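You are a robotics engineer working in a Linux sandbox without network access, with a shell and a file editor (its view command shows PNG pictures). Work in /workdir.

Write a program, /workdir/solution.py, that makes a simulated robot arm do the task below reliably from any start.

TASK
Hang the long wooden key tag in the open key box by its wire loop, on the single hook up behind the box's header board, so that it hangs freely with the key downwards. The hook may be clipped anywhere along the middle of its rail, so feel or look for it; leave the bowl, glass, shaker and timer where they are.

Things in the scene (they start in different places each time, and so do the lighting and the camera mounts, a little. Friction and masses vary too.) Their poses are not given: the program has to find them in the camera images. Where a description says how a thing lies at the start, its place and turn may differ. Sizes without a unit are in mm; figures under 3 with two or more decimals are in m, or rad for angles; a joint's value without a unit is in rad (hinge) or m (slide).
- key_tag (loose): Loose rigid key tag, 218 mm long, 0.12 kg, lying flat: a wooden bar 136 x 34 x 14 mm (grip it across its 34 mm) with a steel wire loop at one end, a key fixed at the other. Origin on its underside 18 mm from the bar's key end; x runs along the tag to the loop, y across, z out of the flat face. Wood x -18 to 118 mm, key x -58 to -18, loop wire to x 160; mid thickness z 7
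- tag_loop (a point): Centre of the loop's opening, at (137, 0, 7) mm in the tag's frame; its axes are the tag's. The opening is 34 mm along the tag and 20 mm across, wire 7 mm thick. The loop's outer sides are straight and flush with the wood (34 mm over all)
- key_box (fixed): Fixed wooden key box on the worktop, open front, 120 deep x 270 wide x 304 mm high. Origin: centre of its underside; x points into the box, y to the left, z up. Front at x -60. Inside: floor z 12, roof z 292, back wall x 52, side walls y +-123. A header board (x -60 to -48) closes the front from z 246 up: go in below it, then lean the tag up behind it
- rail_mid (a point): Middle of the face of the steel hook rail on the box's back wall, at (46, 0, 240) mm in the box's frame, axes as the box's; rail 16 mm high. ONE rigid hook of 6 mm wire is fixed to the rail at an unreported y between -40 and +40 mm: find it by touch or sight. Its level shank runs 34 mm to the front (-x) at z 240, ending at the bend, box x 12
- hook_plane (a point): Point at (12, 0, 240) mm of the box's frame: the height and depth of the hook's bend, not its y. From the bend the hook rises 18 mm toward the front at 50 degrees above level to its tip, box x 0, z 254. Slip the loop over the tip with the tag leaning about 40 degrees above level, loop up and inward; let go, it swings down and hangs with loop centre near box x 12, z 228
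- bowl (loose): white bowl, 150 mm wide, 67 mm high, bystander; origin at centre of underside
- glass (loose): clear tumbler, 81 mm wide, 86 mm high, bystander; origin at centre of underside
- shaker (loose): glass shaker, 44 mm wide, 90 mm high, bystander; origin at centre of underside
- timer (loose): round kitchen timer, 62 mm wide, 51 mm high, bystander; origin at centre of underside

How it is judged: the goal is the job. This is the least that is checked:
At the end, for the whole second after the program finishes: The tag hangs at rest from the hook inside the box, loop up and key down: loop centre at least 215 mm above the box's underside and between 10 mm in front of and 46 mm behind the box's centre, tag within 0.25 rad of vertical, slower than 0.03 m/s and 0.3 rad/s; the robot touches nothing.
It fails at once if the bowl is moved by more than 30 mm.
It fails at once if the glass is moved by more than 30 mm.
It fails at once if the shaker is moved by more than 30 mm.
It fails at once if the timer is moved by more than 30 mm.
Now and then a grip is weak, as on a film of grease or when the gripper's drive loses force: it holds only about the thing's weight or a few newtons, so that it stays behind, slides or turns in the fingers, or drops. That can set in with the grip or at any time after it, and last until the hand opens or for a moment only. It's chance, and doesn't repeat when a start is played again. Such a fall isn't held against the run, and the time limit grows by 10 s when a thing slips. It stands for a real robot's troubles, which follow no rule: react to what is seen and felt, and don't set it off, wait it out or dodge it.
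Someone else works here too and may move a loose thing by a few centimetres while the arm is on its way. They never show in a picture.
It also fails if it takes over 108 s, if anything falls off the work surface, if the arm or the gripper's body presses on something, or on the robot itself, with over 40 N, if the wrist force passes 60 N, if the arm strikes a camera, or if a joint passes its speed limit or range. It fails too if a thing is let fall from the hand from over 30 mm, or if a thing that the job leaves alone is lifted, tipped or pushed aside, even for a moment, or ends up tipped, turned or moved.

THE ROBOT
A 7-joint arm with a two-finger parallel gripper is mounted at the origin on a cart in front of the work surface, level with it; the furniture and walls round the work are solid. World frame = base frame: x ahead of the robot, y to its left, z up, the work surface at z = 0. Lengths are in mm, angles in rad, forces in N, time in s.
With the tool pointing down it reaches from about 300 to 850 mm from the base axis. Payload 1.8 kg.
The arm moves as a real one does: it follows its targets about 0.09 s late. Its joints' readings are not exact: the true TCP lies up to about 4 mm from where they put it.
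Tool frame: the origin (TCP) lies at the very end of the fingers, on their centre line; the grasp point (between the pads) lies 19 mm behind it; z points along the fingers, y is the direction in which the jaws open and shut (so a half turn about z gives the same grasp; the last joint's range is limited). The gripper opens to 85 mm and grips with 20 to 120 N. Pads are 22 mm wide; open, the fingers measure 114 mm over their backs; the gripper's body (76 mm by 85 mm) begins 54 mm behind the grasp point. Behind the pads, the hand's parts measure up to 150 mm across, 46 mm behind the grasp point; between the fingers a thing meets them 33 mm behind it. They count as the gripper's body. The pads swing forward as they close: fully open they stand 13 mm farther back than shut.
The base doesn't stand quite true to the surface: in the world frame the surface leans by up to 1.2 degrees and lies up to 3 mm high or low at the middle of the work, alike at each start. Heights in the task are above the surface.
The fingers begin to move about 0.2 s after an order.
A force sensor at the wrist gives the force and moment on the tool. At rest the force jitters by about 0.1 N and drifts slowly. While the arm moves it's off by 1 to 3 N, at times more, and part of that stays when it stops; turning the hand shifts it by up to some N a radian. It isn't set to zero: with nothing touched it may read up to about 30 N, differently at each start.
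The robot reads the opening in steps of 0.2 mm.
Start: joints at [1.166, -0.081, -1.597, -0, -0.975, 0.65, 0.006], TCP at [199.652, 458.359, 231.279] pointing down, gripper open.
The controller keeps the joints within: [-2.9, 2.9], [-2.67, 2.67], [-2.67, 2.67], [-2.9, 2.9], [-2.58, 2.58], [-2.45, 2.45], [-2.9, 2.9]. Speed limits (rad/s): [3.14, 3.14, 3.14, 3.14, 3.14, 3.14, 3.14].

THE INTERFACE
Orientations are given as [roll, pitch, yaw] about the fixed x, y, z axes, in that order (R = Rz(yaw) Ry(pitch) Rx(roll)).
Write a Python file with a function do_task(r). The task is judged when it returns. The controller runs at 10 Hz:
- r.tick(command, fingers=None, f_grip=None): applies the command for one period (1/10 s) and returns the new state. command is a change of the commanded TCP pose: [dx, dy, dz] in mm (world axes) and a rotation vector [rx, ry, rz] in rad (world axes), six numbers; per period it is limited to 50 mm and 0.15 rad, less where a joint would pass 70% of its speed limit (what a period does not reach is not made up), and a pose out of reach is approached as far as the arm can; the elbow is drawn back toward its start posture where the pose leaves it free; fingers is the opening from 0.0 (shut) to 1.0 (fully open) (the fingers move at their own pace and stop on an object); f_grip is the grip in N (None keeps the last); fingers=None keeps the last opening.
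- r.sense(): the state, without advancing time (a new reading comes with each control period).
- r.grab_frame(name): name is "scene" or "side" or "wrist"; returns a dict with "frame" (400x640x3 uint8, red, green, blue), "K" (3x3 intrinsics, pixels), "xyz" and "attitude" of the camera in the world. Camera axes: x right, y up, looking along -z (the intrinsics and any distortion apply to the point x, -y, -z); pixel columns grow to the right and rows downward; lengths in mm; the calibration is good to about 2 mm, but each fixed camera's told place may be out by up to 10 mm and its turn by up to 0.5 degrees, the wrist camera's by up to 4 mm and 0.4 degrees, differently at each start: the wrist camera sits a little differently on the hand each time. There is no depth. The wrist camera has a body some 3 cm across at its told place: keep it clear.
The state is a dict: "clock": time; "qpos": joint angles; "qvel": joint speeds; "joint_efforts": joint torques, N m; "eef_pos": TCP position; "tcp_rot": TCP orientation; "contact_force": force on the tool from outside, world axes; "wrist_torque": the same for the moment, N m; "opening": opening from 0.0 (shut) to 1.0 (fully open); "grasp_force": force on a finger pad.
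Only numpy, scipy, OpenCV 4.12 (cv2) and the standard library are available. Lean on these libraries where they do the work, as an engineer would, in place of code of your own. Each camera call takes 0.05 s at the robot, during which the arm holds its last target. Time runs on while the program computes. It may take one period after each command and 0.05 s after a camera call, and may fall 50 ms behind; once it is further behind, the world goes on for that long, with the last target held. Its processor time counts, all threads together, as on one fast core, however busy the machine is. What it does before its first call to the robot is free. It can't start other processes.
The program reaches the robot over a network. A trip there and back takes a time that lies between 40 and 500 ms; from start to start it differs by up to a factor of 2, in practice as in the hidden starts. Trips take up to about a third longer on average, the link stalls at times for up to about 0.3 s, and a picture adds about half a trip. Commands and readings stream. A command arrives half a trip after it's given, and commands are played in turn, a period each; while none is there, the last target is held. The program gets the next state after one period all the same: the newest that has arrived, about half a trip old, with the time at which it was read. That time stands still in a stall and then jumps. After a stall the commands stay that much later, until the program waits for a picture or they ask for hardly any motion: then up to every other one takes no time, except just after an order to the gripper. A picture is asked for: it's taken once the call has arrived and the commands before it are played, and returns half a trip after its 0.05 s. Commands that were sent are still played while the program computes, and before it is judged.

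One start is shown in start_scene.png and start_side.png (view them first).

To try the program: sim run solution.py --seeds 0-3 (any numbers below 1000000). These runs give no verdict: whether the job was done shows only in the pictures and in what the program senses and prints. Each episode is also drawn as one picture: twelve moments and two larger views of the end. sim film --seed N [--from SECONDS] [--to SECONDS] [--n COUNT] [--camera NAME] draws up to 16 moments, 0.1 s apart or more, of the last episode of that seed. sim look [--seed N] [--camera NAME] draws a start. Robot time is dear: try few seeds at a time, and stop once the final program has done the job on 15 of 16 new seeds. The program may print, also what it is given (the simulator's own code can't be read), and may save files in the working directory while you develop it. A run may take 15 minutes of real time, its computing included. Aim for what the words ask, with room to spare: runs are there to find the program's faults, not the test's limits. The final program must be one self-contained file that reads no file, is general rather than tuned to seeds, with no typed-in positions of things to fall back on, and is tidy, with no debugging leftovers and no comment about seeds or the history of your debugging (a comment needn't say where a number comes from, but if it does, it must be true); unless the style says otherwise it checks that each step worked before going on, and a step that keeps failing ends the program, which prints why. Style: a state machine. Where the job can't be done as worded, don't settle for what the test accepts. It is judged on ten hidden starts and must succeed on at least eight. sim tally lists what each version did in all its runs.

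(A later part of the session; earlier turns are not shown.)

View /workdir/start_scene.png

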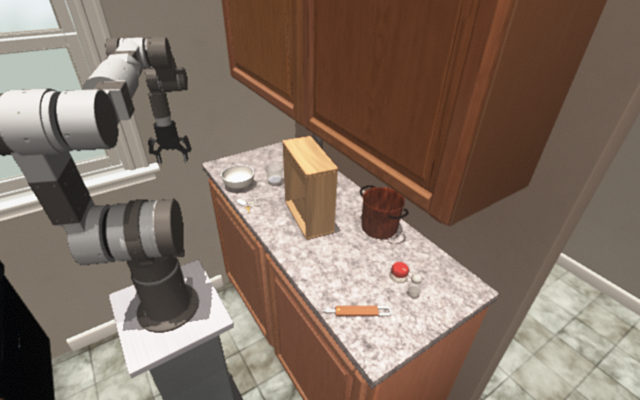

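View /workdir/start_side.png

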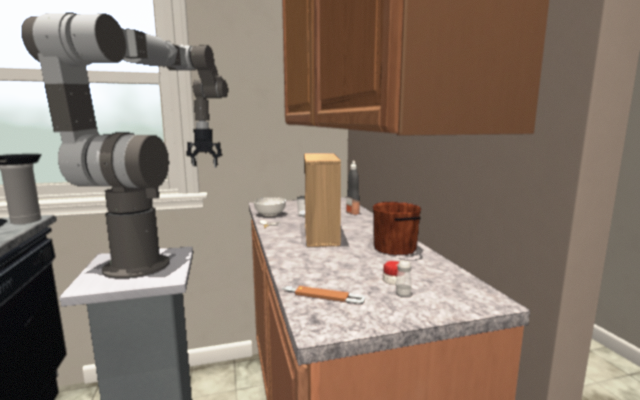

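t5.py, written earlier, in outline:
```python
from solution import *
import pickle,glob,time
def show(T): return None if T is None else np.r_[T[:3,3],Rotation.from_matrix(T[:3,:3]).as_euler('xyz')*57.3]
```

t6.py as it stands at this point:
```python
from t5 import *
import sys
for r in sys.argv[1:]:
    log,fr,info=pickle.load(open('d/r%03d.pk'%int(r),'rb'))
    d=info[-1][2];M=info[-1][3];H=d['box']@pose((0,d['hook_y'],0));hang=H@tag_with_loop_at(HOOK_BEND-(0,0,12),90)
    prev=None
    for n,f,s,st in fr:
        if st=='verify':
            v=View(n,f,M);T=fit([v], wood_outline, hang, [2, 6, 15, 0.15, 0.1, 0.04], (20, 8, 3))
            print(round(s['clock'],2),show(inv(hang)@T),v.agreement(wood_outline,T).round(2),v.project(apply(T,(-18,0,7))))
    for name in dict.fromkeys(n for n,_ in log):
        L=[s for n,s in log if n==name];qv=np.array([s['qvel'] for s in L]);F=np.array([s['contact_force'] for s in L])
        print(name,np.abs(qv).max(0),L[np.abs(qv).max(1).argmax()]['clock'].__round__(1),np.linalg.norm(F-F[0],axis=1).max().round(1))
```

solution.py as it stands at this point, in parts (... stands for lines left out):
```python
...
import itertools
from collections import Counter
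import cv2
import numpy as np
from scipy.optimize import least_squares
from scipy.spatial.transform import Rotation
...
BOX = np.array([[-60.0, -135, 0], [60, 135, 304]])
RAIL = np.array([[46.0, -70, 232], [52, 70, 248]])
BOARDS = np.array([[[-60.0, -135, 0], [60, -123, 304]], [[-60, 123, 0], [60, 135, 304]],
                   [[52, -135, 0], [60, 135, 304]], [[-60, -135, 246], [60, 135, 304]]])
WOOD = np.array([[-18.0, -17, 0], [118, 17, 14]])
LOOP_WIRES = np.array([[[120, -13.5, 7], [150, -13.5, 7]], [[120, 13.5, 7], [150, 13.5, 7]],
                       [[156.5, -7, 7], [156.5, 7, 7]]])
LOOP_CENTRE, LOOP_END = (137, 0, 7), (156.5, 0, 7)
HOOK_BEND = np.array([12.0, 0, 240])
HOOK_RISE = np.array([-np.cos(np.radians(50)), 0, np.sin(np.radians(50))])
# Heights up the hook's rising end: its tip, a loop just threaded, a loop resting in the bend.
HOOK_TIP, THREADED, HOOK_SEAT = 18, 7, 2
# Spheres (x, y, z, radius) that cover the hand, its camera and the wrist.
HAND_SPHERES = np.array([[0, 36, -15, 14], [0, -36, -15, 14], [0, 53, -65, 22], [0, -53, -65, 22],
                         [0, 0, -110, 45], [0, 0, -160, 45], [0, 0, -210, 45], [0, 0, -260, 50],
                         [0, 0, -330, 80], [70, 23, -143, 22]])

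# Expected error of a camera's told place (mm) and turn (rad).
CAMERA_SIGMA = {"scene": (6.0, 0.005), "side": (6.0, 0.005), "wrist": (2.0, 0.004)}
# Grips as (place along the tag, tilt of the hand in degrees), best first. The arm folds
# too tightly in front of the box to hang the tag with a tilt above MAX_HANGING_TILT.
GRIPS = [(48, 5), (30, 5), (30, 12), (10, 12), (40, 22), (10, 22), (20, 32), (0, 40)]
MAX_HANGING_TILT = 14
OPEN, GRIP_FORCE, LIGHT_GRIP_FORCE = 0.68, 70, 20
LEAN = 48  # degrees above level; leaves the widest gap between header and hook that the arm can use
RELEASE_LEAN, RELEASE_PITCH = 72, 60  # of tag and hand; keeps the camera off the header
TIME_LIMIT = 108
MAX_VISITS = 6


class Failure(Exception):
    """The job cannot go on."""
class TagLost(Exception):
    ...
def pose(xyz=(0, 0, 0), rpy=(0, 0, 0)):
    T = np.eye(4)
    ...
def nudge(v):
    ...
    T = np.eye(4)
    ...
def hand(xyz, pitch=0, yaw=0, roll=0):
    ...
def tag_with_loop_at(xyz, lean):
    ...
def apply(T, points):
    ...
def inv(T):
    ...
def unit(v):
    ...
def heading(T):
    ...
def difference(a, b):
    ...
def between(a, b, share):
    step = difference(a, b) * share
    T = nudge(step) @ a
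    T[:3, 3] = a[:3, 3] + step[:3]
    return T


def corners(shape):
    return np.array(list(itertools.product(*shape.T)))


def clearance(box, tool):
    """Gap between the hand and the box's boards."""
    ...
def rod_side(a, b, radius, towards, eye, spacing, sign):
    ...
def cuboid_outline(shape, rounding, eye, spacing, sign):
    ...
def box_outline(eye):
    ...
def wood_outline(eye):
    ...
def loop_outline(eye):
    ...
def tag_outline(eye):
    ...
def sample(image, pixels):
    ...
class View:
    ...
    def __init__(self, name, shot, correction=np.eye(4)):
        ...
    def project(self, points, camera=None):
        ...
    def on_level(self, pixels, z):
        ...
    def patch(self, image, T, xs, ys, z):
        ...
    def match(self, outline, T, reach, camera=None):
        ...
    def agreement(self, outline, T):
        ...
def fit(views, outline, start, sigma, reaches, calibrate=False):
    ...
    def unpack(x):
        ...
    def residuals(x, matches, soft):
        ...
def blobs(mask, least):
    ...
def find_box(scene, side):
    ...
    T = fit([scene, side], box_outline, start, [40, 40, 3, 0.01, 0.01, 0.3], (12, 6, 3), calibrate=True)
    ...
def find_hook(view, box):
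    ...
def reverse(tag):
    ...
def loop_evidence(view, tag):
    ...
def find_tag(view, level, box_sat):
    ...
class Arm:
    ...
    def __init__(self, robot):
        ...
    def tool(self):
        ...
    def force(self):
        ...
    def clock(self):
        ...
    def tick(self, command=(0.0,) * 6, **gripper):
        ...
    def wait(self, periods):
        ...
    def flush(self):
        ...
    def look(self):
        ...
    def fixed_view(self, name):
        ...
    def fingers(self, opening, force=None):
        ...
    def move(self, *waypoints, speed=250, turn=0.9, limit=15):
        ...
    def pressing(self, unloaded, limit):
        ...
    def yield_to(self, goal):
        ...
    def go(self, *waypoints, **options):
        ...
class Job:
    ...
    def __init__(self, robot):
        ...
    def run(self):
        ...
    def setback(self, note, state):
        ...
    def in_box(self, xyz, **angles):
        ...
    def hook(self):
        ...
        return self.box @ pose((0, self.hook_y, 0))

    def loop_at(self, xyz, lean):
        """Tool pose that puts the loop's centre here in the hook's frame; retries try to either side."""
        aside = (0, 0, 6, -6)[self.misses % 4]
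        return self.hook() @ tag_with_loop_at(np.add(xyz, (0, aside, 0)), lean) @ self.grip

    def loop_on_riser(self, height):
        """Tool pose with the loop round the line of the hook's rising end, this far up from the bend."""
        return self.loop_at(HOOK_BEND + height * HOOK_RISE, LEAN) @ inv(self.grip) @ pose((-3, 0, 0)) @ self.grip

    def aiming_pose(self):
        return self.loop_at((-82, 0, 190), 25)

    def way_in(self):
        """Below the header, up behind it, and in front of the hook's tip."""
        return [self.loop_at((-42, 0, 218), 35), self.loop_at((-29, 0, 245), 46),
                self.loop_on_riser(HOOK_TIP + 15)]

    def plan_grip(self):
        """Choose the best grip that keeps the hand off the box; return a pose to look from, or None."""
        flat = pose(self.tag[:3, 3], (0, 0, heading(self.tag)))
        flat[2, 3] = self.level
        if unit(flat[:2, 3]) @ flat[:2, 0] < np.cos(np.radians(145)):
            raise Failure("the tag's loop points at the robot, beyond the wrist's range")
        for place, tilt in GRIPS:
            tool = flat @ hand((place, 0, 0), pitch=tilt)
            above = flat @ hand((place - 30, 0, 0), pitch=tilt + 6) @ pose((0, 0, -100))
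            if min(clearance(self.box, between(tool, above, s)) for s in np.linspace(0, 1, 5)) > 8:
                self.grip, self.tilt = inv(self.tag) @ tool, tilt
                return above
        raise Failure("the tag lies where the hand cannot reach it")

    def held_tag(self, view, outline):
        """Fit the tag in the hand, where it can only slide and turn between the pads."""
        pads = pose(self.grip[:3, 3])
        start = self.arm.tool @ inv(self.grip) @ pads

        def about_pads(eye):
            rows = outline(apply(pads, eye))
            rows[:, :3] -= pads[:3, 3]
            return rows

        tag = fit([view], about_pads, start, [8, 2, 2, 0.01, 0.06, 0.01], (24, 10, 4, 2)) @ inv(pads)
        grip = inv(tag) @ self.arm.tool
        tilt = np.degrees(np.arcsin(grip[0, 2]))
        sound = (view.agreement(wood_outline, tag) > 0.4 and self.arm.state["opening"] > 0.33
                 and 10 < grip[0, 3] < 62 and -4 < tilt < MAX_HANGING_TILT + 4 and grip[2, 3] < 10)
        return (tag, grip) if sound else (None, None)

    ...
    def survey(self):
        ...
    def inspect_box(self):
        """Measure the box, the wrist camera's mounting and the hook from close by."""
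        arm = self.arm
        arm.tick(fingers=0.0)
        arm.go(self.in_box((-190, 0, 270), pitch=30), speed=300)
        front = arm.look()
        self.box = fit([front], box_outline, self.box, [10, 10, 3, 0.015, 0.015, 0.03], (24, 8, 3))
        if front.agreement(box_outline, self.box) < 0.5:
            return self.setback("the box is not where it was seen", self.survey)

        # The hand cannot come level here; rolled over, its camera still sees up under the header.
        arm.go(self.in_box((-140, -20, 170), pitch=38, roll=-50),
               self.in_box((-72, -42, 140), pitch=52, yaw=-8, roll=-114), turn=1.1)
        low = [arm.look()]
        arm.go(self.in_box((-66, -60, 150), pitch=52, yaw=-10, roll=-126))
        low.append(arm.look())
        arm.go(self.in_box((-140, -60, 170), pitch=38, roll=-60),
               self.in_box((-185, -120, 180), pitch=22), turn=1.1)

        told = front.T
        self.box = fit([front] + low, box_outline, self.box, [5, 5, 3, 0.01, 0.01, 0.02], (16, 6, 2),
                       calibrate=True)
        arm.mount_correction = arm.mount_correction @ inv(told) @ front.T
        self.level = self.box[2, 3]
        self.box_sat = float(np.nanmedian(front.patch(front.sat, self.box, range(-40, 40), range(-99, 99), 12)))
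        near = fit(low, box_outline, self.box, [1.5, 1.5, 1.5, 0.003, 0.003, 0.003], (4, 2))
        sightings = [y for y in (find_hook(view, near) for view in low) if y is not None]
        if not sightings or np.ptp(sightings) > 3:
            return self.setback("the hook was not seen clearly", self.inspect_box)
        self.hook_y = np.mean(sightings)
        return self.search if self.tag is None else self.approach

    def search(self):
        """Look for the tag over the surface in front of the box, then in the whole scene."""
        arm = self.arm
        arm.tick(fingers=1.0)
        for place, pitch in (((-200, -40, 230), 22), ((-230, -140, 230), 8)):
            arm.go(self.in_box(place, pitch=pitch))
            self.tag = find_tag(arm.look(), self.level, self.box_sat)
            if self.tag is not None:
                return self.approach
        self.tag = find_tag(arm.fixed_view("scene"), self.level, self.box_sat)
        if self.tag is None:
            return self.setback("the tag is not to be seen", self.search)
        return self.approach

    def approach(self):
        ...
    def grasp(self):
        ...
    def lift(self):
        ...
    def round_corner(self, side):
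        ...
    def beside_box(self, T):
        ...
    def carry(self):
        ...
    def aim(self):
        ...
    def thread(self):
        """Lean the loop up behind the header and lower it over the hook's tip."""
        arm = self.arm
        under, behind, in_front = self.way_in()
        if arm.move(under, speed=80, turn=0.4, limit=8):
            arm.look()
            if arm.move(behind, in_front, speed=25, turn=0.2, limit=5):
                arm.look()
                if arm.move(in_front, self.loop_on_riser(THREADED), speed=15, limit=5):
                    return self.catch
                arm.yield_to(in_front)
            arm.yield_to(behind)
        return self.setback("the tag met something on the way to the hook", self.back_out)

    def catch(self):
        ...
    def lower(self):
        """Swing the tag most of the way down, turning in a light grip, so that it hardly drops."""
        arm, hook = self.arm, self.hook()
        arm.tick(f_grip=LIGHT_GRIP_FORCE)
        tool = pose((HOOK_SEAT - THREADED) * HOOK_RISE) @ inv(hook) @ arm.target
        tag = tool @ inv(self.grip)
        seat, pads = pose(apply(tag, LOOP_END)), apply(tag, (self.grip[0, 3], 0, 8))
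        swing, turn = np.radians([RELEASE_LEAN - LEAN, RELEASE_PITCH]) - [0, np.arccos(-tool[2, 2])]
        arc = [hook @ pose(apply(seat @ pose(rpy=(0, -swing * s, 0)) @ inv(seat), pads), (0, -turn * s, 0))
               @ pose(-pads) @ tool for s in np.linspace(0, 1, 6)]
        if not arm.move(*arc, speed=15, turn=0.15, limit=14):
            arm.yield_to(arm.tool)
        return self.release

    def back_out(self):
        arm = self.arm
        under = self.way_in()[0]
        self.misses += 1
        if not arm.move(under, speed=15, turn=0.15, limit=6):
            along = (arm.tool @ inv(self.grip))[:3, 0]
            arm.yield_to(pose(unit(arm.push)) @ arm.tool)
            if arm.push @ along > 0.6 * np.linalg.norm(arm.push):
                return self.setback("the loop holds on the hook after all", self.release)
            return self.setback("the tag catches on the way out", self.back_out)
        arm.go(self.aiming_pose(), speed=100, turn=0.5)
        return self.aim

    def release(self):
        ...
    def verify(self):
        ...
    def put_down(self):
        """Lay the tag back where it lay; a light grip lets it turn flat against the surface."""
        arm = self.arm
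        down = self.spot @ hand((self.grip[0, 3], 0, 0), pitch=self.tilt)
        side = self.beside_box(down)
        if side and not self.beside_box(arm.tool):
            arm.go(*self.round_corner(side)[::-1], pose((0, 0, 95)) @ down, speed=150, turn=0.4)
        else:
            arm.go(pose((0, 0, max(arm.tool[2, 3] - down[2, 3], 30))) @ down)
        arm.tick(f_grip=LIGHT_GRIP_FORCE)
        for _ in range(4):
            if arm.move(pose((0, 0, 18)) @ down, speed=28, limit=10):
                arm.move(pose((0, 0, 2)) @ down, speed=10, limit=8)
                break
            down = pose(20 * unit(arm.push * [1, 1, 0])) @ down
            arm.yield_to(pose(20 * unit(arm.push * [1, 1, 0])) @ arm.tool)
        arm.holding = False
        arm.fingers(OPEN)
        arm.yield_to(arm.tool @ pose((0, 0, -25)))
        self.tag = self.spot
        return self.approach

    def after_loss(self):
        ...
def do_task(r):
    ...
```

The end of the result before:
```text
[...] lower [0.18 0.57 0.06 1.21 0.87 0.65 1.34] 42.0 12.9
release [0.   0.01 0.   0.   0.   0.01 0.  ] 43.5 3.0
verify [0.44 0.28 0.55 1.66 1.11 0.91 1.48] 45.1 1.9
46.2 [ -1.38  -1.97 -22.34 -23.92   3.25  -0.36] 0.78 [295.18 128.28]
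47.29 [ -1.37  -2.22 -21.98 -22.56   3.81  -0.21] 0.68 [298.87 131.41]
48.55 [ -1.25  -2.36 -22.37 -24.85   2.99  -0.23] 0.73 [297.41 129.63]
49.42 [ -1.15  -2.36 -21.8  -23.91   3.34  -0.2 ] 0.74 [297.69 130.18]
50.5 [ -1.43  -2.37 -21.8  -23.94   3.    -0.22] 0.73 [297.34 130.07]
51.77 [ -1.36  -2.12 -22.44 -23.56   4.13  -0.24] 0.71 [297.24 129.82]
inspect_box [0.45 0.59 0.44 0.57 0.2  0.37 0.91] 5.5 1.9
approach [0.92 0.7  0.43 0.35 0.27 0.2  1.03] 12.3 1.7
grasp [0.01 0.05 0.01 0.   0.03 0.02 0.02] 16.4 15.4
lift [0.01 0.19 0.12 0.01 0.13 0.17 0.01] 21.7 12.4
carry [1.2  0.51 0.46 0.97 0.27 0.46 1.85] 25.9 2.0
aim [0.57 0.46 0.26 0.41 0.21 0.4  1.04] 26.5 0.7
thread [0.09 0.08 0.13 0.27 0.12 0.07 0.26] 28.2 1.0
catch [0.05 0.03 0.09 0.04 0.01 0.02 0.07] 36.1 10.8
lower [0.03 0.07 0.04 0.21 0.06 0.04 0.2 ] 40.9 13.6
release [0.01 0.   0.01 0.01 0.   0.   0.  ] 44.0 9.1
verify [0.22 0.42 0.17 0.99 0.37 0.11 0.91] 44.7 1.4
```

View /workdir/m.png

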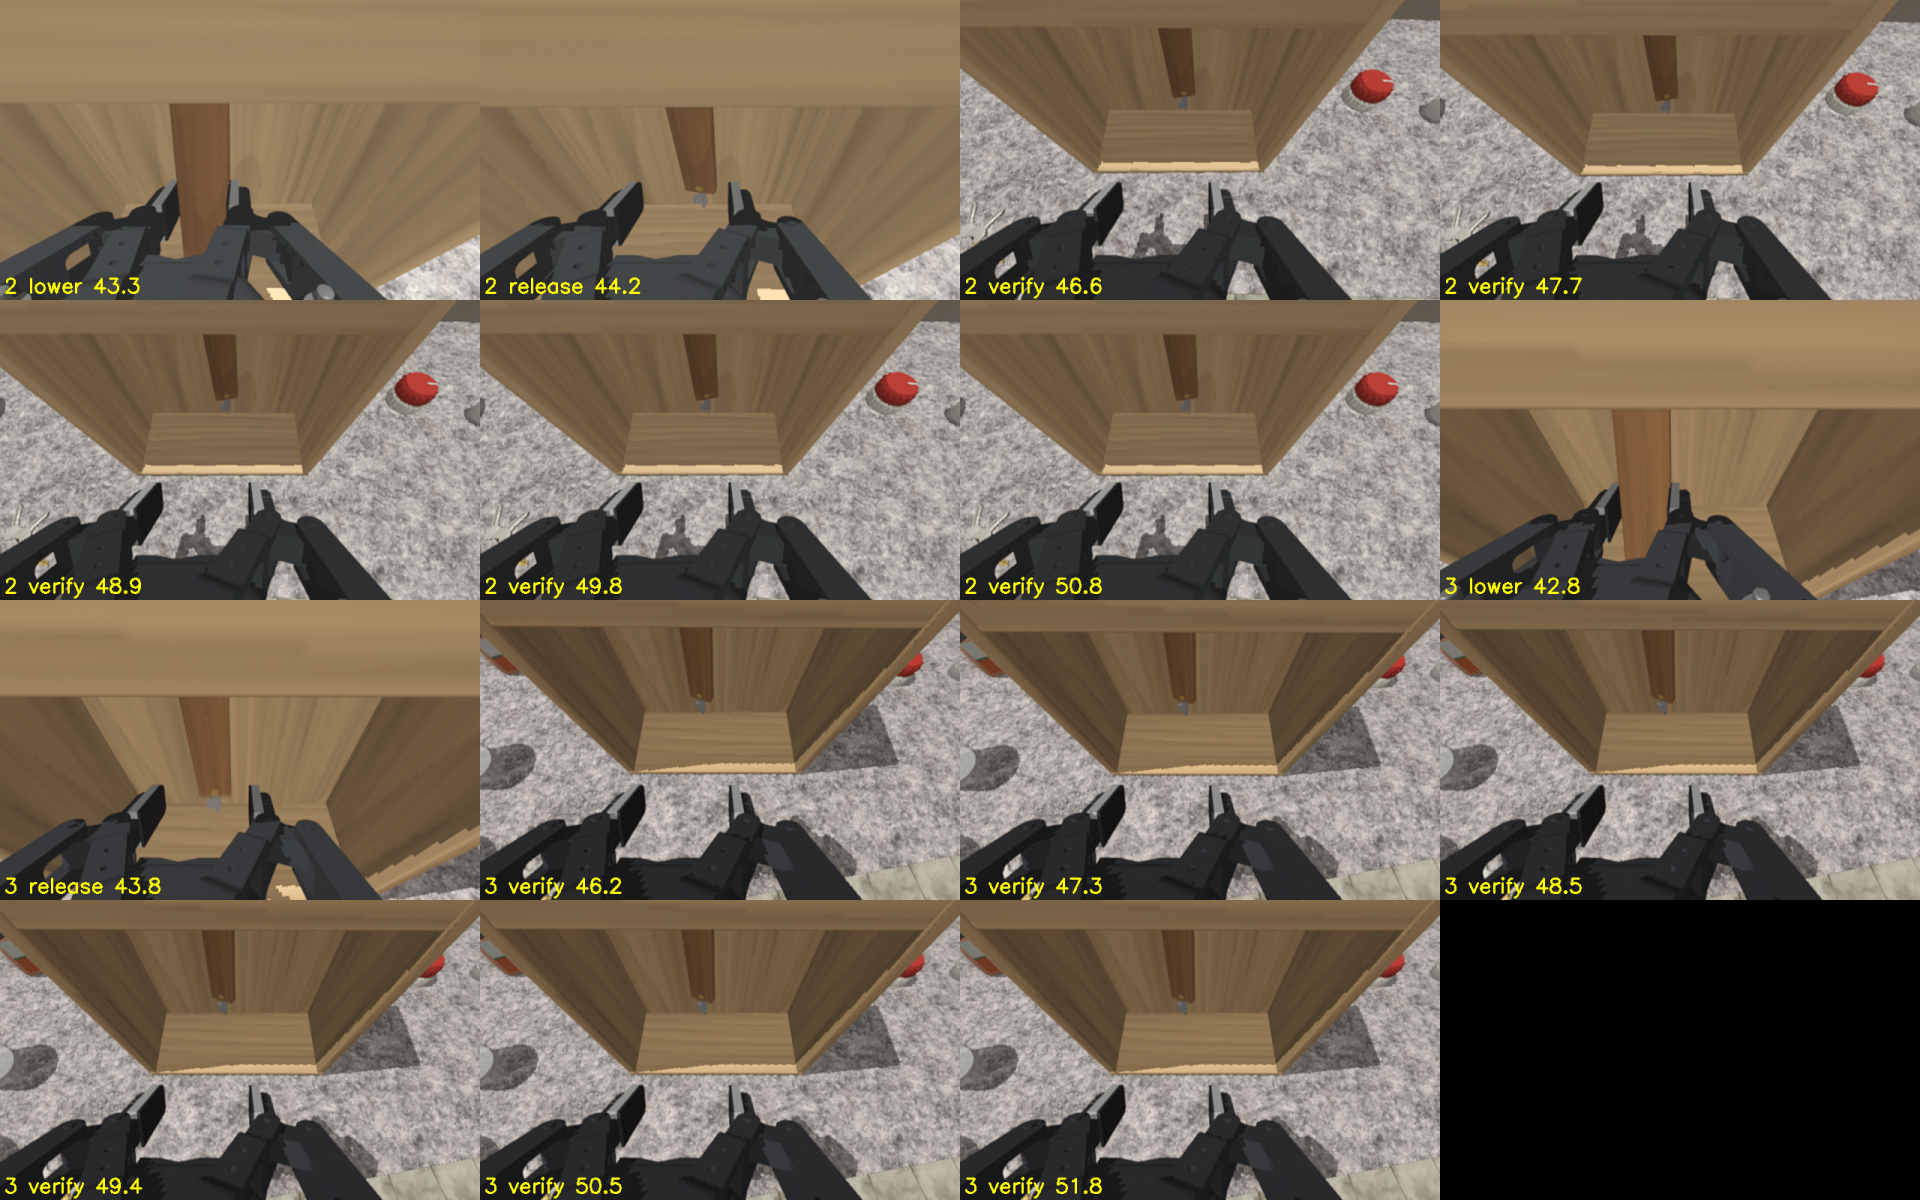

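```bash
cd /workdir; cat > t7.py <<'E'
from t5 import *
import sys
log,fr,info=pickle.load(open('d/r%03d.pk'%int(sys.argv[1]),'rb'))
d=[i for i in info if i[0]=='aim'][-1][2];H=d['box']@pose((0,d['hook_y'],0));g=d['grip']
F0=[s for n,s in log if n=='thread'][-1]['contact_force']
for n,s in [l for l in log if l[0] in sys.argv[2].split(',')][::2]:
    T=inv(H)@pose(s['eef_pos'],s['tcp_rot'])@inv(g)
    print(n,'%.1f'%s['clock'],apply(T,LOOP_END),'%.1f'%show(T)[4],H[:3,:3].T@(s['contact_force']-F0),'%.0f'%s['grasp_force'],'%.2f'%s['qpos'][2])
E
python3 t7.py 3 catch,lower,release
```

```text
catch 35.6 [ 18.37  -0.34 257.06] -48.0 [ 0.61 -0.16 -0.32] 72 -2.42
catch 35.9 [ 18.39  -0.32 257.12] -48.0 [ 0.72 -0.18 -0.37] 72 -2.42
catch 36.0 [ 18.76  -0.85 258.01] -48.1 [ 0.15 -0.21 -0.32] 72 -2.42
catch 36.2 [ 15.42  -1.27 253.81] -48.0 [ 0.09 -0.01 -0.53] 72 -2.43
catch 36.5 [ 13.93  -0.57 252.64] -48.0 [-0.05 -0.4  -0.02] 72 -2.44
catch 36.6 [ 12.71  -0.42 251.24] -48.0 [ 0.3  -0.41 -0.09] 72 -2.44
catch 36.9 [ 11.76  -0.44 250.16] -48.0 [ 0.59  0.04 -0.2 ] 72 -2.45
catch 37.0 [ 10.98  -0.49 249.27] -48.0 [0.51 0.21 0.11] 72 -2.45
catch 37.2 [ 10.34  -0.45 248.75] -48.0 [1.41 0.1  0.47] 72 -2.45
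catch 37.5 [  9.9   -0.39 248.8 ] -48.1 [ 3.75 -0.35  2.37] 72 -2.45
catch 37.6 [  9.5   -0.31 248.87] -48.2 [ 7.01 -1.04  4.78] 72 -2.46
catch 38.4 [  9.06  -0.25 249.09] -48.3 [ 9.24 -1.57  6.  ] 72 -2.46
lower 38.6 [  9.06  -0.25 249.09] -48.3 [ 9.21 -1.53  6.02] 72 -2.46
lower 38.8 [  9.04  -0.27 249.23] -48.3 [ 7.62 -1.09  3.57] 72 -2.46
lower 39.0 [  9.1   -0.29 249.43] -48.4 [ 5.33 -0.96  1.59] 71 -2.46
lower 39.2 [ 10.77  -0.14 247.79] -48.4 [ 2.92 -2.05  5.41] 72 -2.46
lower 39.4 [ 12.94   1.21 245.44] -48.7 [1.52 0.15 1.68] 72 -2.46
lower 39.6 [ 14.57   0.79 243.5 ] -49.2 [1.03 0.35 2.01] 72 -2.47
lower 39.8 [ 16.06   0.54 242.23] -49.7 [-1.59  0.88  2.78] 72 -2.48
lower 40.0 [ 17.79   0.45 241.32] -50.3 [-3.71  0.01  4.35] 72 -2.48
lower 40.2 [ 19.44   0.28 240.63] -50.9 [-4.16  0.54  5.95] 73 -2.49
lower 40.4 [ 20.87  -0.23 240.24] -51.3 [-2.08  0.83  6.08] 72 -2.50
lower 40.6 [ 23.2   -0.26 239.65] -52.1 [-1.67  0.66  7.14] 72 -2.50
lower 40.8 [ 24.57  -0.66 238.88] -52.5 [-1.9  -0.3   7.06] 73 -2.51
lower 41.0 [ 26.55  -0.41 238.54] -53.1 [-0.23  0.06  7.12] 72 -2.51
lower 41.2 [ 28.2   -0.49 237.63] -53.7 [-3.56  0.39  8.54] 73 -2.52
lower 41.4 [ 30.17  -0.4  237.25] -54.2 [-0.66  0.17  6.78] 73 -2.52
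lower 41.6 [ 32.01  -0.61 236.5 ] -54.8 [-3.25  0.11  7.78] 73 -2.52
lower 41.8 [ 33.85  -0.91 236.04] -55.4 [-2.74 -0.32  7.55] 73 -2.53
lower 42.0 [ 35.76  -0.62 235.59] -55.9 [-2.25  0.48  7.61] 73 -2.53
lower 42.2 [ 37.65  -0.97 235.14] -56.5 [-1.76 -0.11  7.57] 73 -2.53
release 43.0 [ 39.54  -0.7  234.85] -57.0 [1.05 0.5  9.47] 73 -2.53
release 43.2 [ 39.54  -0.7  234.85] -57.0 [0.97 0.4  9.43] 73 -2.53
release 44.0 [ 37.83  -1.31 230.45] -56.6 [ 0.22 -0.56  0.41] 0 -2.53
```

```bash
cd /workdir; python3 - <<'E'
s=open('solution.py').read()
a=s.index("        arm, hook = self.arm, self.hook()\n");b=s.index("        return self.release\n\n    def back_out")
s=s[:a]+'''        arm = self.arm
        arm.fingers(0.0, LIGHT_GRIP_FORCE)
        tag = arm.target @ inv(self.grip)
        seat = self.box[:3, :3] @ ((HOOK_SEAT - THREADED) * HOOK_RISE)
        lever = np.array([self.grip[0, 3] - LOOP_END, 0, 0])
        swings = np.linspace(0, np.radians(RELEASE_LEAN - LEAN), 6)
        arc = [pose(seat + tag[:3, :3] @ (apply(pose(rpy=(0, -swing, 0)), lever - (PRELOAD, 0, 0)) - lever))
               @ arm.target for swing in swings]
        if not arm.move(*arc, speed=15, limit=14):
            arm.yield_to(arm.tool)
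'''+s[b:]
s=s.replace("LOOP_CENTRE, LOOP_END = (137, 0, 7), (156.5, 0, 7)","LOOP_CENTRE, LOOP_END = (137, 0, 7), 156.5")
s=s.replace("RELEASE_LEAN, RELEASE_PITCH = 72, 60  # of tag and hand; keeps the camera off the header","RELEASE_LEAN = 66  # any steeper and the wrist camera comes close to the header\nPRELOAD = 1.5  # mm of pull that keeps the loop in the hook's bend")
s=s.replace("arm.tick(f_grip=LIGHT_GRIP_FORCE)","arm.tick(fingers=0.0, f_grip=LIGHT_GRIP_FORCE)")
open('solution.py','w').write(s)
E
sed -i 's/apply(T,LOOP_END)/apply(T,(LOOP_END,0,7))/' t7.py
sim run dbg.py --seeds 3; python3 t6.py 4;python3 t7.py 4 lower,release
```

```text
seed 3: ran (52.52 s, 0.15 s of it while the program computed)
  peaks (forces smoothed over 0.04 s; joint_speed as a share of its limit): {'wrist_N': 17.78, 'joint_speed': 0.53}; upsets: ['key_tag was moved 25 mm at 9.0 s']
  printed:
      0.0 s  survey
      0.0 s  inspect_box
       box [609.2  79.6   3.7  -1.3  -0.6   2.3] hook -5.4 sat 0.36 mount [-0.5 -1.6 -1.9  0.1 -0.2 -0.1]
     11.1 s  approach
     15.0 s  grasp
       grip [ 46.3   0.    1.4 179.6  -4.9   0. ] push [-4.2  2.2 17. ] 
     20.7 s  lift
       grip [ 45.7  -0.3   0.9 179.7  -4.8  -0.1] push [-4.2  2.2 17. ] 
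     22.1 s  carry
     26.8 s  aim
       grip [ 48.8  -0.5   4.7 179.4  -8.    0.2] push [-4.2  2.2 17. ] [608.4  80.9   3.2  -1.3  -0.7   2.3]
     27.6 s  thread
       loop [  5.4  -0.  242.8  -0.  -48.    0. ] push [ 0.5 -0.3 -0.1]
     35.9 s  catch
       loop [ -4.2   0.8 234.8   0.2 -48.4  -0.1] push [ 7.6 -2.7  6.4]
     38.9 s  lower
       loop [ 26.    4.7 210.1   0.2 -48.4   0.5] push [-2.8  3.   6.6]
     43.6 s  release
     44.8 s  verify
    The tag hangs at rest on the hook.
    qmin [-0.88, -0.96, -2.66, -1.14, -1.27, -0.44, -1.69] qmax [1.17, 0.14, -1.6, 0.59, -0.61, 0.65, 1.31]
    d/r004.pk
seed 3 drawn, picture: /workdir/pics/film_21_3.png
1 run
46.84 [ -0.13  -3.14 -16.41  13.22  -0.88   3.16] 0.67 [303.22 134.68]
47.88 [ -0.09  -0.9  -17.64  13.06  -0.37   2.51] 0.8 [300.36 129.8 ]
49.14 [ -0.06  -0.83 -18.03  12.99  -0.9    2.4 ] 0.83 [300.3 129.4]
49.99 [  0.    -1.13 -17.36  11.51  -1.36   2.39] 0.77 [300.4  129.67]
51.05 [ -0.06  -0.96 -17.77  12.31  -1.13   2.36] 0.75 [300.33 129.58]
inspect_box [0.62 0.74 0.53 0.87 0.28 0.39 1.24] 5.4 1.7
approach [0.47 0.63 0.33 0.15 0.27 0.2  0.34] 12.4 2.6
grasp [0.   0.05 0.02 0.01 0.05 0.07 0.01] 20.0 17.7
lift [0.   0.2  0.1  0.   0.11 0.12 0.01] 21.3 5.1
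carry [1.03 0.52 0.3  0.84 0.16 0.37 1.64] 26.7 1.6
aim [0.94 0.11 0.06 0.74 0.08 0.16 1.42] 26.9 0.5
thread [0.13 0.16 0.21 0.34 0.17 0.18 0.37] 30.7 1.5
catch [0.07 0.03 0.09 0.1  0.11 0.08 0.14] 36.4 10.3
lower [0.06 0.08 0.02 0.14 0.14 0.06 0.25] 42.4 10.7
release [0.   0.   0.01 0.   0.   0.   0.01] 44.7 11.5
verify [0.21 0.19 0.35 1.   1.   0.5  0.93] 45.5 1.5
lower 39.0 [  8.74   0.74 249.42] -48.4 [ 8.32 -3.18  5.89] 74 -2.66
lower 39.2 [  8.75   0.73 249.43] -48.4 [ 7.93 -2.92  5.4 ] 74 -2.66
lower 40.0 [  8.78   0.72 249.47] -48.4 [ 7.38 -2.57  4.98] 74 -2.66
lower 40.2 [  8.78   0.72 249.48] -48.4 [ 7.31 -2.66  5.01] 74 -2.66
lower 40.4 [  8.78   0.72 249.48] -48.4 [ 7.38 -2.69  5.06] 74 -2.66
lower 40.6 [  9.2    0.55 249.21] -48.4 [ 4.98 -1.5   3.94] 74 -2.66
lower 40.8 [ 10.8    0.49 247.67] -48.5 [ 2.78 -1.05  6.36] 74 -2.66
lower 41.0 [ 12.48   2.08 245.65] -48.5 [ 3.88 -3.18  7.08] 74 -2.66
lower 41.2 [ 14.5    4.42 243.24] -48.5 [ 3.27 -1.75  5.53] 74 -2.66
lower 41.4 [ 16.98   4.72 240.84] -48.5 [0.85 0.69 6.42] 74 -2.66
lower 41.6 [ 19.27   3.82 239.07] -48.5 [0.01 0.13 7.78] 75 -2.66
lower 41.8 [ 21.83   3.84 237.84] -48.5 [ 0.37 -0.45  9.07] 74 -2.66
lower 42.0 [ 24.16   4.13 235.9 ] -48.5 [ 1.24 -0.22 10.21] 75 -2.66
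lower 42.2 [ 26.6    4.7  234.22] -48.5 [ 3.44 -0.01 11.07] 75 -2.66
lower 42.4 [ 28.94   3.69 232.35] -48.5 [ 3.46 -0.31 13.24] 75 -2.66
lower 42.6 [ 31.14   3.92 230.08] -48.5 [ 1.57 -0.72  9.45] 75 -2.66
lower 42.8 [ 33.45   4.14 227.9 ] -48.4 [ 2.52  0.07 11.37] 75 -2.66
lower 43.0 [ 35.87   4.02 226.04] -48.4 [ 2.13  0.06 10.5 ] 75 -2.66
release 43.7 [ 38.93   4.84 224.65] -48.4 [ 4.6   0.48 11.74] 75 -2.65
release 43.9 [ 38.93   4.83 224.66] -48.4 [ 4.59  0.54 11.65] 75 -2.65
release 44.7 [ 38.93   0.78 223.54] -48.2 [0.49 0.03 0.97] 0 -2.65
```

```bash
cd /workdir; cat > t8.py <<'E'
from t5 import *
import sys
im=[]
for r in sys.argv[1:]:
    log,fr,info=pickle.load(open('d/r%03d.pk'%int(r),'rb'))
    k=[i for i,x in enumerate(info) if x[0]=='aim'][0];d=info[k-1][2];M=info[k][3];n,f,s,_=fr[info[k][1]-1]
    j=Job.__new__(Job);j.arm=Arm.__new__(Arm);j.arm.state=s;j.grip=d['grip'];v=View(n,f,M)
    tag,g=j.held_tag(v,tag_outline);print(r,show(d['grip']),show(g),apply(inv(d['grip']),LOOP_CENTRE),apply(inv(g),LOOP_CENTRE),v.agreement(wood_outline,tag).round(2),v.agreement(loop_outline,tag).round(2),s['opening'])
    c=cv2.resize(f['frame'][...,::-1],None,fx=3,fy=3)
    P,found,N,off=v.match(tag_outline,tag,4)
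    for p,q in zip(v.project(apply(tag,P)),found):
        cv2.circle(c,tuple((p*3+1).round().astype(int)),2,(0,255,0),-1)
        if np.isfinite(q[0]): cv2.circle(c,tuple((q*3+1).round().astype(int)),1,(0,0,255),-1)
    im.append(c[:1100,630:1000])
cv2.imwrite('m.png',np.hstack(im))
E
python3 t8.py 0 1 2 3 4
```

View /workdir/m.png

```text
0 [ 47.45   0.25   1.16 179.99  -4.89  -0.26] [ 47.77   0.64   1.24 179.77  -3.76  -0.03] [89.73 -0.15  1.81] [89.42  0.59  0.11] 0.58 1.0 0.3774121779859485
1 [ 47.59  -1.21   2.07 179.36  -4.9   -0.13] [ 49.01  -1.19   1.47 179.18  -4.05   0.07] [89.51 -1.45  2.71] [88.16 -1.09  0.68] 0.57 1.0 0.3751522248243559
2 [ 45.76  -0.4    0.98 179.74  -5.13  -0.09] [ 46.81  -0.6    1.55 179.45  -3.51   0.24] [91.41 -0.55  2.17] [90.35 -0.23  0.07] 0.57 1.0 0.3774121779859485
3 [ 48.01  -0.07   3.27 179.88  -4.46  -0.08] [ 48.56   0.23   3.21 179.68  -3.27   0.09] [89.01 -0.2   3.21] [88.51  0.35  1.26] 0.57 1.0 0.3774121779859485
4 [ 45.67  -0.31   0.93 179.69  -4.83  -0.09] [ 48.83  -0.51   4.67 179.35  -7.98   0.16] [91.52 -0.47  1.64] [87.64 -0.37  9.92] 0.57 0.98 0.37289227166276345
```

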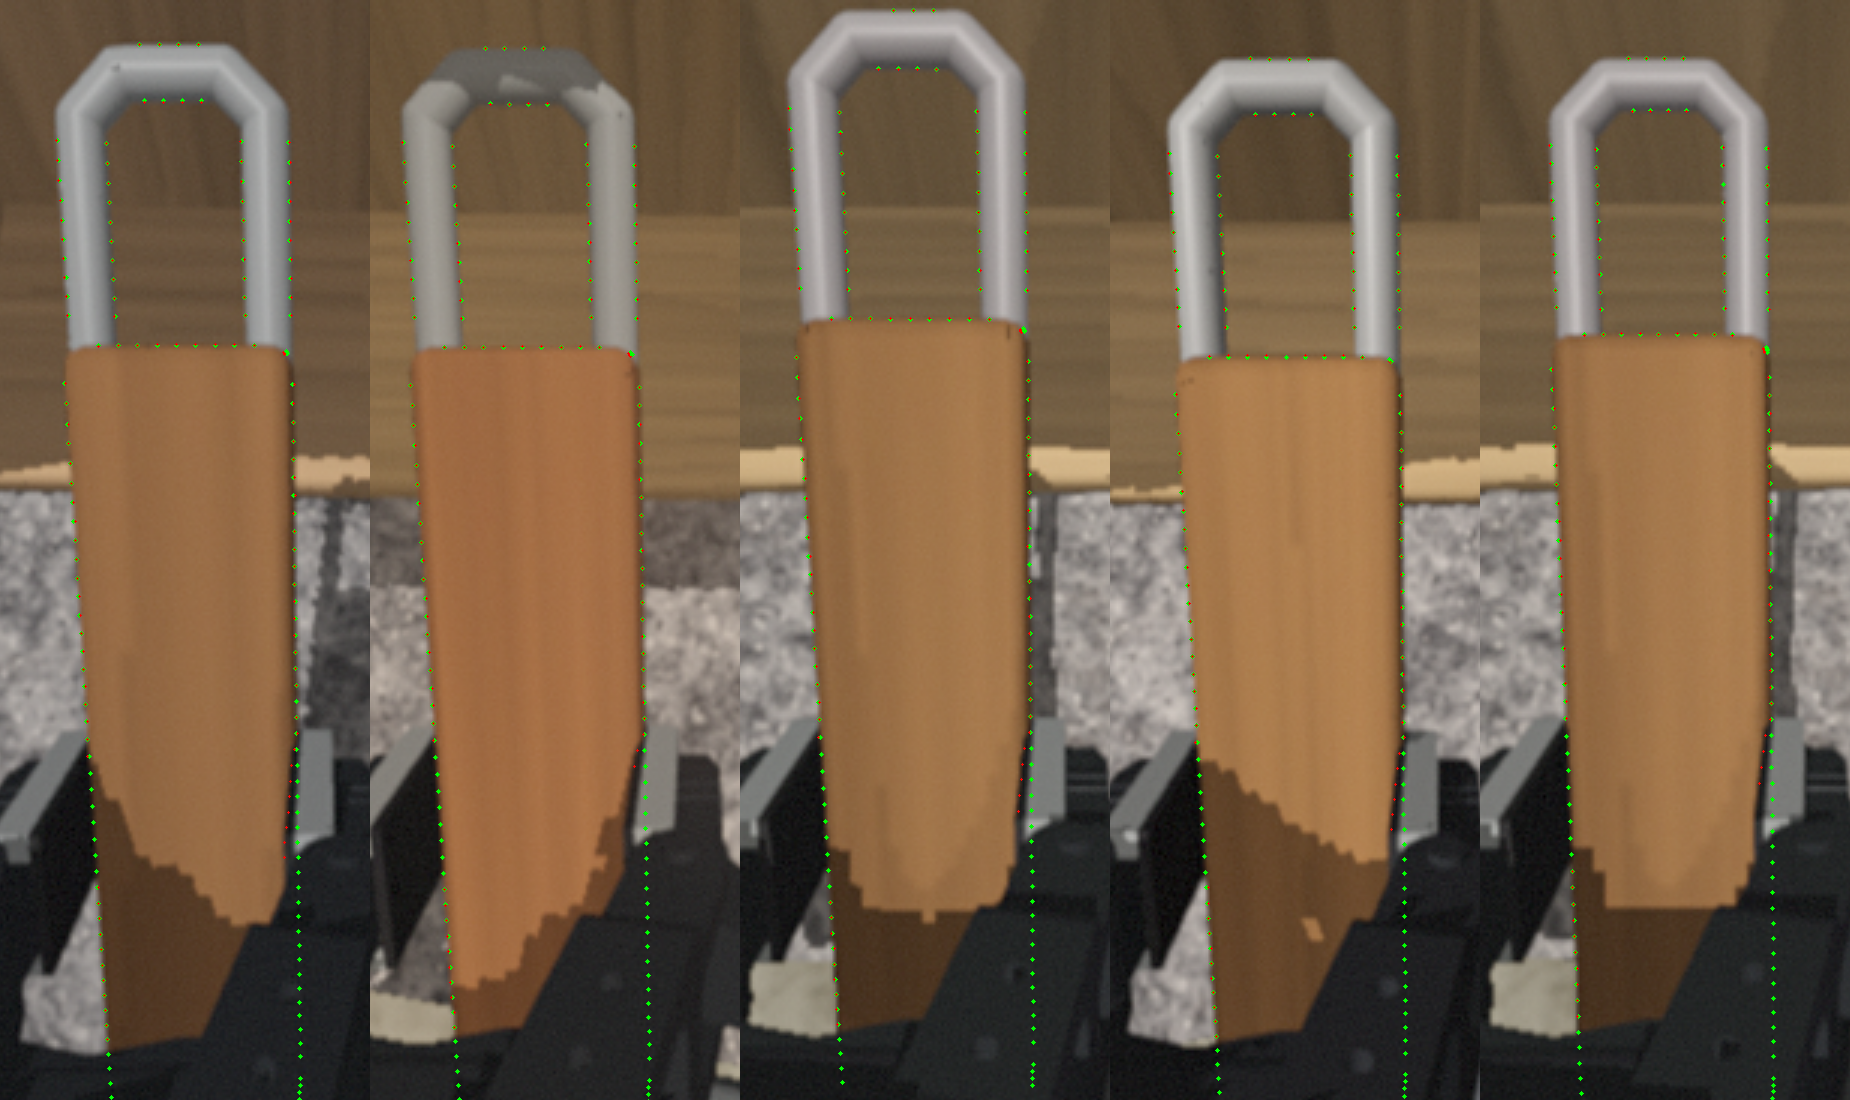

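```bash
cd /workdir; python3 - <<'E'
s=open('solution.py').read()
def rep(a,b):
    global s
    assert a in s,a
    s=s.replace(a,b)
rep("OPEN, GRIP_FORCE, LIGHT_GRIP_FORCE = 0.68, 70, 20","OPEN = 0.68\nGRIP_FORCE = 30  # light enough for the tag to turn between the pads when it is lowered")
rep("        arm.fingers(0.0, LIGHT_GRIP_FORCE)\n","")
rep("        arm.tick(fingers=0.0, f_grip=LIGHT_GRIP_FORCE)\n","")
rep("turning in a light grip","turning between the pads")
rep("a light grip lets it turn flat against the surface","if it has turned in the pads, the surface turns it flat")
rep("LEAN = 48  # degrees above level; leaves the widest gap between header and hook that the arm can use","# Degrees above level. A steeper tag has more room between header and hook, but folds the arm more.\nLEAST_LEAN, MOST_LEAN, MOST_PITCH = 43, 48, 52")
rep("(30, 12), (10, 12)","(30, 11), (10, 11)")
rep("-4 < tilt < MAX_HANGING_TILT + 4","-6 < tilt < MAX_HANGING_TILT")
rep("MAX_HANGING_TILT = 14","MAX_HANGING_TILT = 15")
rep("        tilt = np.degrees(np.arcsin(grip[0, 2]))\n","")
rep("-6 < tilt <","-6 < tilt_of(grip) <")
rep('''def corners(shape):''','''def tilt_of(grip):
    """Degrees by which the fingers point towards the loop."""
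    return np.degrees(np.arcsin(grip[0, 2]))


def corners(shape):''')
a=s.index("    def loop_on_riser");b=s.index("    def plan_grip")
s=s[:a]+'''    def lean(self):
        return np.clip(MOST_PITCH - tilt_of(self.grip), LEAST_LEAN, MOST_LEAN)

    def loop_on_riser(self, height, short=3):
        """Tool pose with the loop's centre `short` of the line of the hook's rising end, at this height."""
        lean = np.radians(self.lean())
        along = np.array([np.cos(lean), 0, np.sin(lean)])
        return self.loop_at(HOOK_BEND + height * HOOK_RISE - short * along, self.lean())

    def aiming_pose(self):
        return self.loop_at((-82, 0, 190), 25)

    def below_header(self):
        return self.loop_at((-42, 0, 218), 35)

    def way_up(self):
        """Two tool poses that lead the tag midway between the header's edge and the hook's tip."""
        lean = np.radians(self.lean())
        gap = (HEADER_EDGE - HOOK_BEND - HOOK_TIP * HOOK_RISE) @ [-np.sin(lean), 0, np.cos(lean)]
        return [self.loop_on_riser(HOOK_TIP + gap / 2, short) for short in (30, 3)]

'''+s[b:]
rep("WOOD = np","HEADER_EDGE = np.array([-48.0, 0, 246])\nWOOD = np")
a=s.index("        under, behind, in_front = self.way_in()");b=s.index("    def catch")
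s=s[:a]+'''        if not arm.move(self.below_header(), speed=80, turn=0.4, limit=8):
            return self.setback("the tag met something below the header", self.back_out)
        _, grip = self.held_tag(arm.look(), tag_outline)
        if grip is None:
            return self.setback("the tag has slipped in the fingers", self.back_out)
        self.grip = grip
        behind, in_front = self.way_up()
        if arm.move(behind, in_front, speed=25, turn=0.2, limit=4):
            arm.look()
            if arm.move(in_front, self.loop_on_riser(THREADED), speed=15, limit=4):
                return self.catch
            arm.yield_to(in_front)
        arm.yield_to(behind)
        return self.setback("the tag met something on the way to the hook", self.back_out)

'''+s[b:]
rep("        under = self.way_in()[0]\n","        under = self.below_header()\n")
rep("RELEASE_LEAN - LEAN","RELEASE_LEAN - self.lean()")
open('solution.py','w').write(s)
E
sim run dbg.py --seeds 3-4; python3 t6.py 5 6;python3 t7.py 5 lower,release
```

```text
seed 3: ran (52.34 s, 0.21 s of it while the program computed)
  peaks (forces smoothed over 0.04 s; joint_speed as a share of its limit): {'wrist_N': 16.12, 'joint_speed': 0.56}; upsets: ['key_tag was moved 25 mm at 9.0 s']
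  printed:
      0.0 s  survey
      0.0 s  inspect_box
       box [609.3  79.6   3.5  -1.4  -0.6   2.3] hook -5.4 sat 0.36 mount [-0.6 -1.4 -2.   0.1 -0.3 -0.1]
     11.1 s  approach
     15.0 s  grasp
       grip [ 45.2   0.    1.6 179.7  -4.8  -0. ] push [-3.4  2.3 15.4] 
     20.6 s  lift
       grip [ 45.9  -0.9   2.6 179.7  -6.9  -0.1] push [-3.4  2.3 15.4] 
     22.0 s  carry
     26.7 s  aim
       grip [ 47.2  -0.6   3.1 179.4  -5.6   0.2] push [-3.4  2.3 15.4] [608.5  81.    3.1  -1.3  -0.7   2.3]
     27.5 s  thread
       loop [  5.3   0.1 242.8  -0.  -46.9   0. ] push [ 0.1 -0.2  0.3]
     35.7 s  catch
       loop [ -3.2   0.8 236.2   0.2 -47.3  -0.1] push [ 8.  -1.8  4.8]
     38.5 s  lower
       loop [ 28.    2.1 205.8  -0.  -47.    0.4] push [-8.   3.6  2.4]
     42.2 s  release
     43.4 s  verify
    The tag hangs at rest on the hook.
    qmin [-0.88, -0.93, -2.64, -0.91, -1.18, -0.28, -1.69] qmax [1.17, 0.14, -1.6, 0.59, -0.57, 0.65, 0.96]
    d/r006.pk
seed 4: ran (49.72 s, 0.46 s of it while the program computed)
  peaks (forces smoothed over 0.04 s; joint_speed as a share of its limit): {'wrist_N': 17.48, 'joint_speed': 0.52}
  printed:
      0.0 s  survey
      0.0 s  inspect_box
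       box [641.9 118.5   1.2  -1.3  -0.8  -9.2] hook -10.1 sat 0.38 mount [-0.1 -1.5 -0.5  0.  -0.2 -0.2]
     11.2 s  approach
     15.6 s  grasp
       grip [ 47.6   0.    5.4 179.5  -4.9   0. ] push [-4.4  1.8 16.6] 
     20.5 s  lift
       grip [ 47.3  -0.4   5.3 179.5  -4.7  -0.1] push [-4.4  1.8 16.6] 
     21.9 s  carry
     25.6 s  aim
       grip [ 48.    0.2   5.2 179.3  -3.9   0. ] push [-4.4  1.8 16.6] [641.2 119.9   0.8  -1.3  -0.8  -9.1]
     26.4 s  thread
       loop [  5.3  -0.5 242.4  -0.1 -48.    0. ] push [0.1 0.6 0.1]
     34.6 s  catch
       loop [ -2.8   0.  235.8   0.1 -48.3  -0.1] push [ 8.2 -2.2  6. ]
     37.3 s  lower
       loop [ 27.7  -0.7 210.2  -0.  -48.1  -0.1] push [-8.3  2.1 -5.7]
     40.8 s  release
     41.9 s  verify
    The tag hangs at rest on the hook.
    qmin [-0.72, -0.77, -2.45, -1.16, -1.07, -0.1, -1.32] qmax [1.17, 0.17, -1.6, 0.55, -0.63, 0.65, 1.58]
    d/r005.pk
seed 3 drawn, picture: /workdir/pics/film_23_3.png
seed 4 drawn, picture: /workdir/pics/film_23_4.png
2 run
43.98 [ -0.75  -0.62 -19.86   0.05   0.1    0.39] 0.8 [296.52 128.58]
45.02 [ -0.65  -0.59 -16.87   0.12   0.99   0.35] 0.81 [296.6  130.67]
46.26 [  0.35   0.54 -14.31   7.41  -0.55   0.29] 0.73 [296.91 131.91]
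47.15 [ -0.96  -0.69 -17.18  -0.55   0.99   0.34] 0.78 [297.47 131.19]
48.18 [  0.07  -1.45 -15.85  -3.    -0.62   0.22] 0.75 [297.92 131.33]
inspect_box [0.37 0.53 0.4  0.58 0.16 0.34 0.88] 5.4 2.2
approach [0.93 0.61 0.33 0.46 0.19 0.2  1.35] 12.3 2.5
grasp [0.01 0.05 0.01 0.01 0.03 0.02 0.01] 16.2 17.3
lift [0.01 0.21 0.12 0.   0.14 0.14 0.02] 21.1 8.7
carry [0.98 0.53 0.43 0.85 0.24 0.4  1.63] 24.9 2.0
aim [0.42 0.38 0.24 0.3  0.15 0.31 0.82] 25.7 0.9
thread [0.1  0.07 0.18 0.37 0.12 0.1  0.37] 29.5 1.4
catch [0.03 0.02 0.06 0.03 0.01 0.02 0.06] 35.3 10.4
lower [0.03 0.06 0.02 0.05 0.05 0.04 0.2 ] 39.7 8.7
release [0.   0.   0.   0.01 0.01 0.   0.  ] 41.2 1.1
verify [0.15 0.34 0.03 0.56 0.26 0.1  0.5 ] 42.6 1.5
45.41 [ -0.45  -3.36 -21.19   1.73  -1.93   2.33] 0.81 [300.75 127.75]
46.46 [-1.15 -1.41 -8.9   1.42  3.12  1.64] 0.79 [299.51 138.79]
47.71 [ -1.1   -2.11 -13.79   1.74   0.79   1.85] 0.78 [300.75 133.33]
48.56 [ -0.95  -2.3  -13.86   0.86   0.9    1.96] 0.83 [300.05 133.49]
49.62 [ -0.75  -2.17 -13.63   1.43   1.16   1.91] 0.81 [299.77 133.21]
50.88 [  0.54  -1.26 -10.84   7.04  -1.72   1.6 ] 0.73 [299.72 134.19]
inspect_box [0.62 0.74 0.53 0.87 0.29 0.39 1.24] 5.4 2.1
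approach [0.47 0.63 0.33 0.15 0.27 0.2  0.36] 12.4 2.7
grasp [0.   0.05 0.02 0.   0.05 0.07 0.01] 19.9 16.1
lift [0.   0.2  0.09 0.   0.12 0.13 0.01] 21.2 1.3
carry [1.11 0.54 0.32 0.94 0.16 0.39 1.75] 26.7 1.6
aim [1.03 0.08 0.02 0.83 0.08 0.16 1.54] 26.8 1.2
thread [0.11 0.17 0.2  0.34 0.18 0.13 0.36] 30.5 1.7
catch [0.04 0.08 0.11 0.05 0.02 0.02 0.07] 36.2 9.1
lower [0.03 0.08 0.02 0.07 0.09 0.06 0.25] 40.2 9.1
release [0.   0.   0.01 0.   0.   0.   0.  ] 43.2 5.7
verify [0.09 0.33 0.12 0.67 0.66 0.16 0.64] 44.0 1.1
lower 37.4 [ 10.54  -0.26 249.21] -48.2 [ 8.59 -1.23  5.62] 30 -2.41
lower 37.5 [ 10.54  -0.26 249.22] -48.2 [ 8.31 -1.1   5.4 ] 30 -2.41
lower 37.8 [ 10.64  -0.37 249.55] -48.3 [ 4.37 -0.24  0.85] 30 -2.41
lower 38.0 [ 11.99  -0.12 248.16] -48.4 [ 3.24 -1.88  4.94] 30 -2.41
lower 38.2 [ 14.24   0.47 245.37] -48.4 [ 4.11 -1.14  8.78] 31 -2.41
lower 38.4 [ 16.27   0.75 242.7 ] -48.4 [ 6.03 -0.4  11.25] 31 -2.41
lower 38.6 [ 18.33   0.45 240.21] -48.3 [ 5.46 -0.11 11.53] 31 -2.41
lower 38.8 [ 20.5    0.51 237.91] -48.3 [ 4.23  0.17 10.87] 31 -2.41
lower 39.0 [ 22.64   0.41 235.49] -48.2 [ 3.72 -0.12  9.31] 31 -2.40
lower 39.2 [ 24.88   0.25 233.17] -48.2 [3.12 0.21 9.35] 31 -2.40
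lower 39.4 [ 27.17   0.2  231.07] -48.1 [ 2.25 -0.03  8.43] 31 -2.40
lower 39.6 [ 29.5    0.16 229.  ] -48.1 [ 1.98 -0.03  7.84] 31 -2.39
lower 39.8 [ 31.79   0.15 227.12] -48.1 [1.13 0.03 7.4 ] 31 -2.39
lower 40.0 [ 34.23  -0.03 225.28] -48.0 [0.24 0.26 7.04] 31 -2.39
lower 40.2 [ 36.81  -0.17 223.39] -48.0 [0.42 0.14 6.63] 31 -2.38
release 40.9 [ 41.34  -0.86 224.18] -48.1 [ 0.24 -0.25 -0.04] 30 -2.37
release 41.1 [ 41.53  -0.73 224.62] -48.1 [-0.12 -0.26 -0.13] 30 -2.37
release 41.8 [ 41.96  -0.17 225.68] -48.2 [ 0.47 -0.3   1.07] 0 -2.37
```

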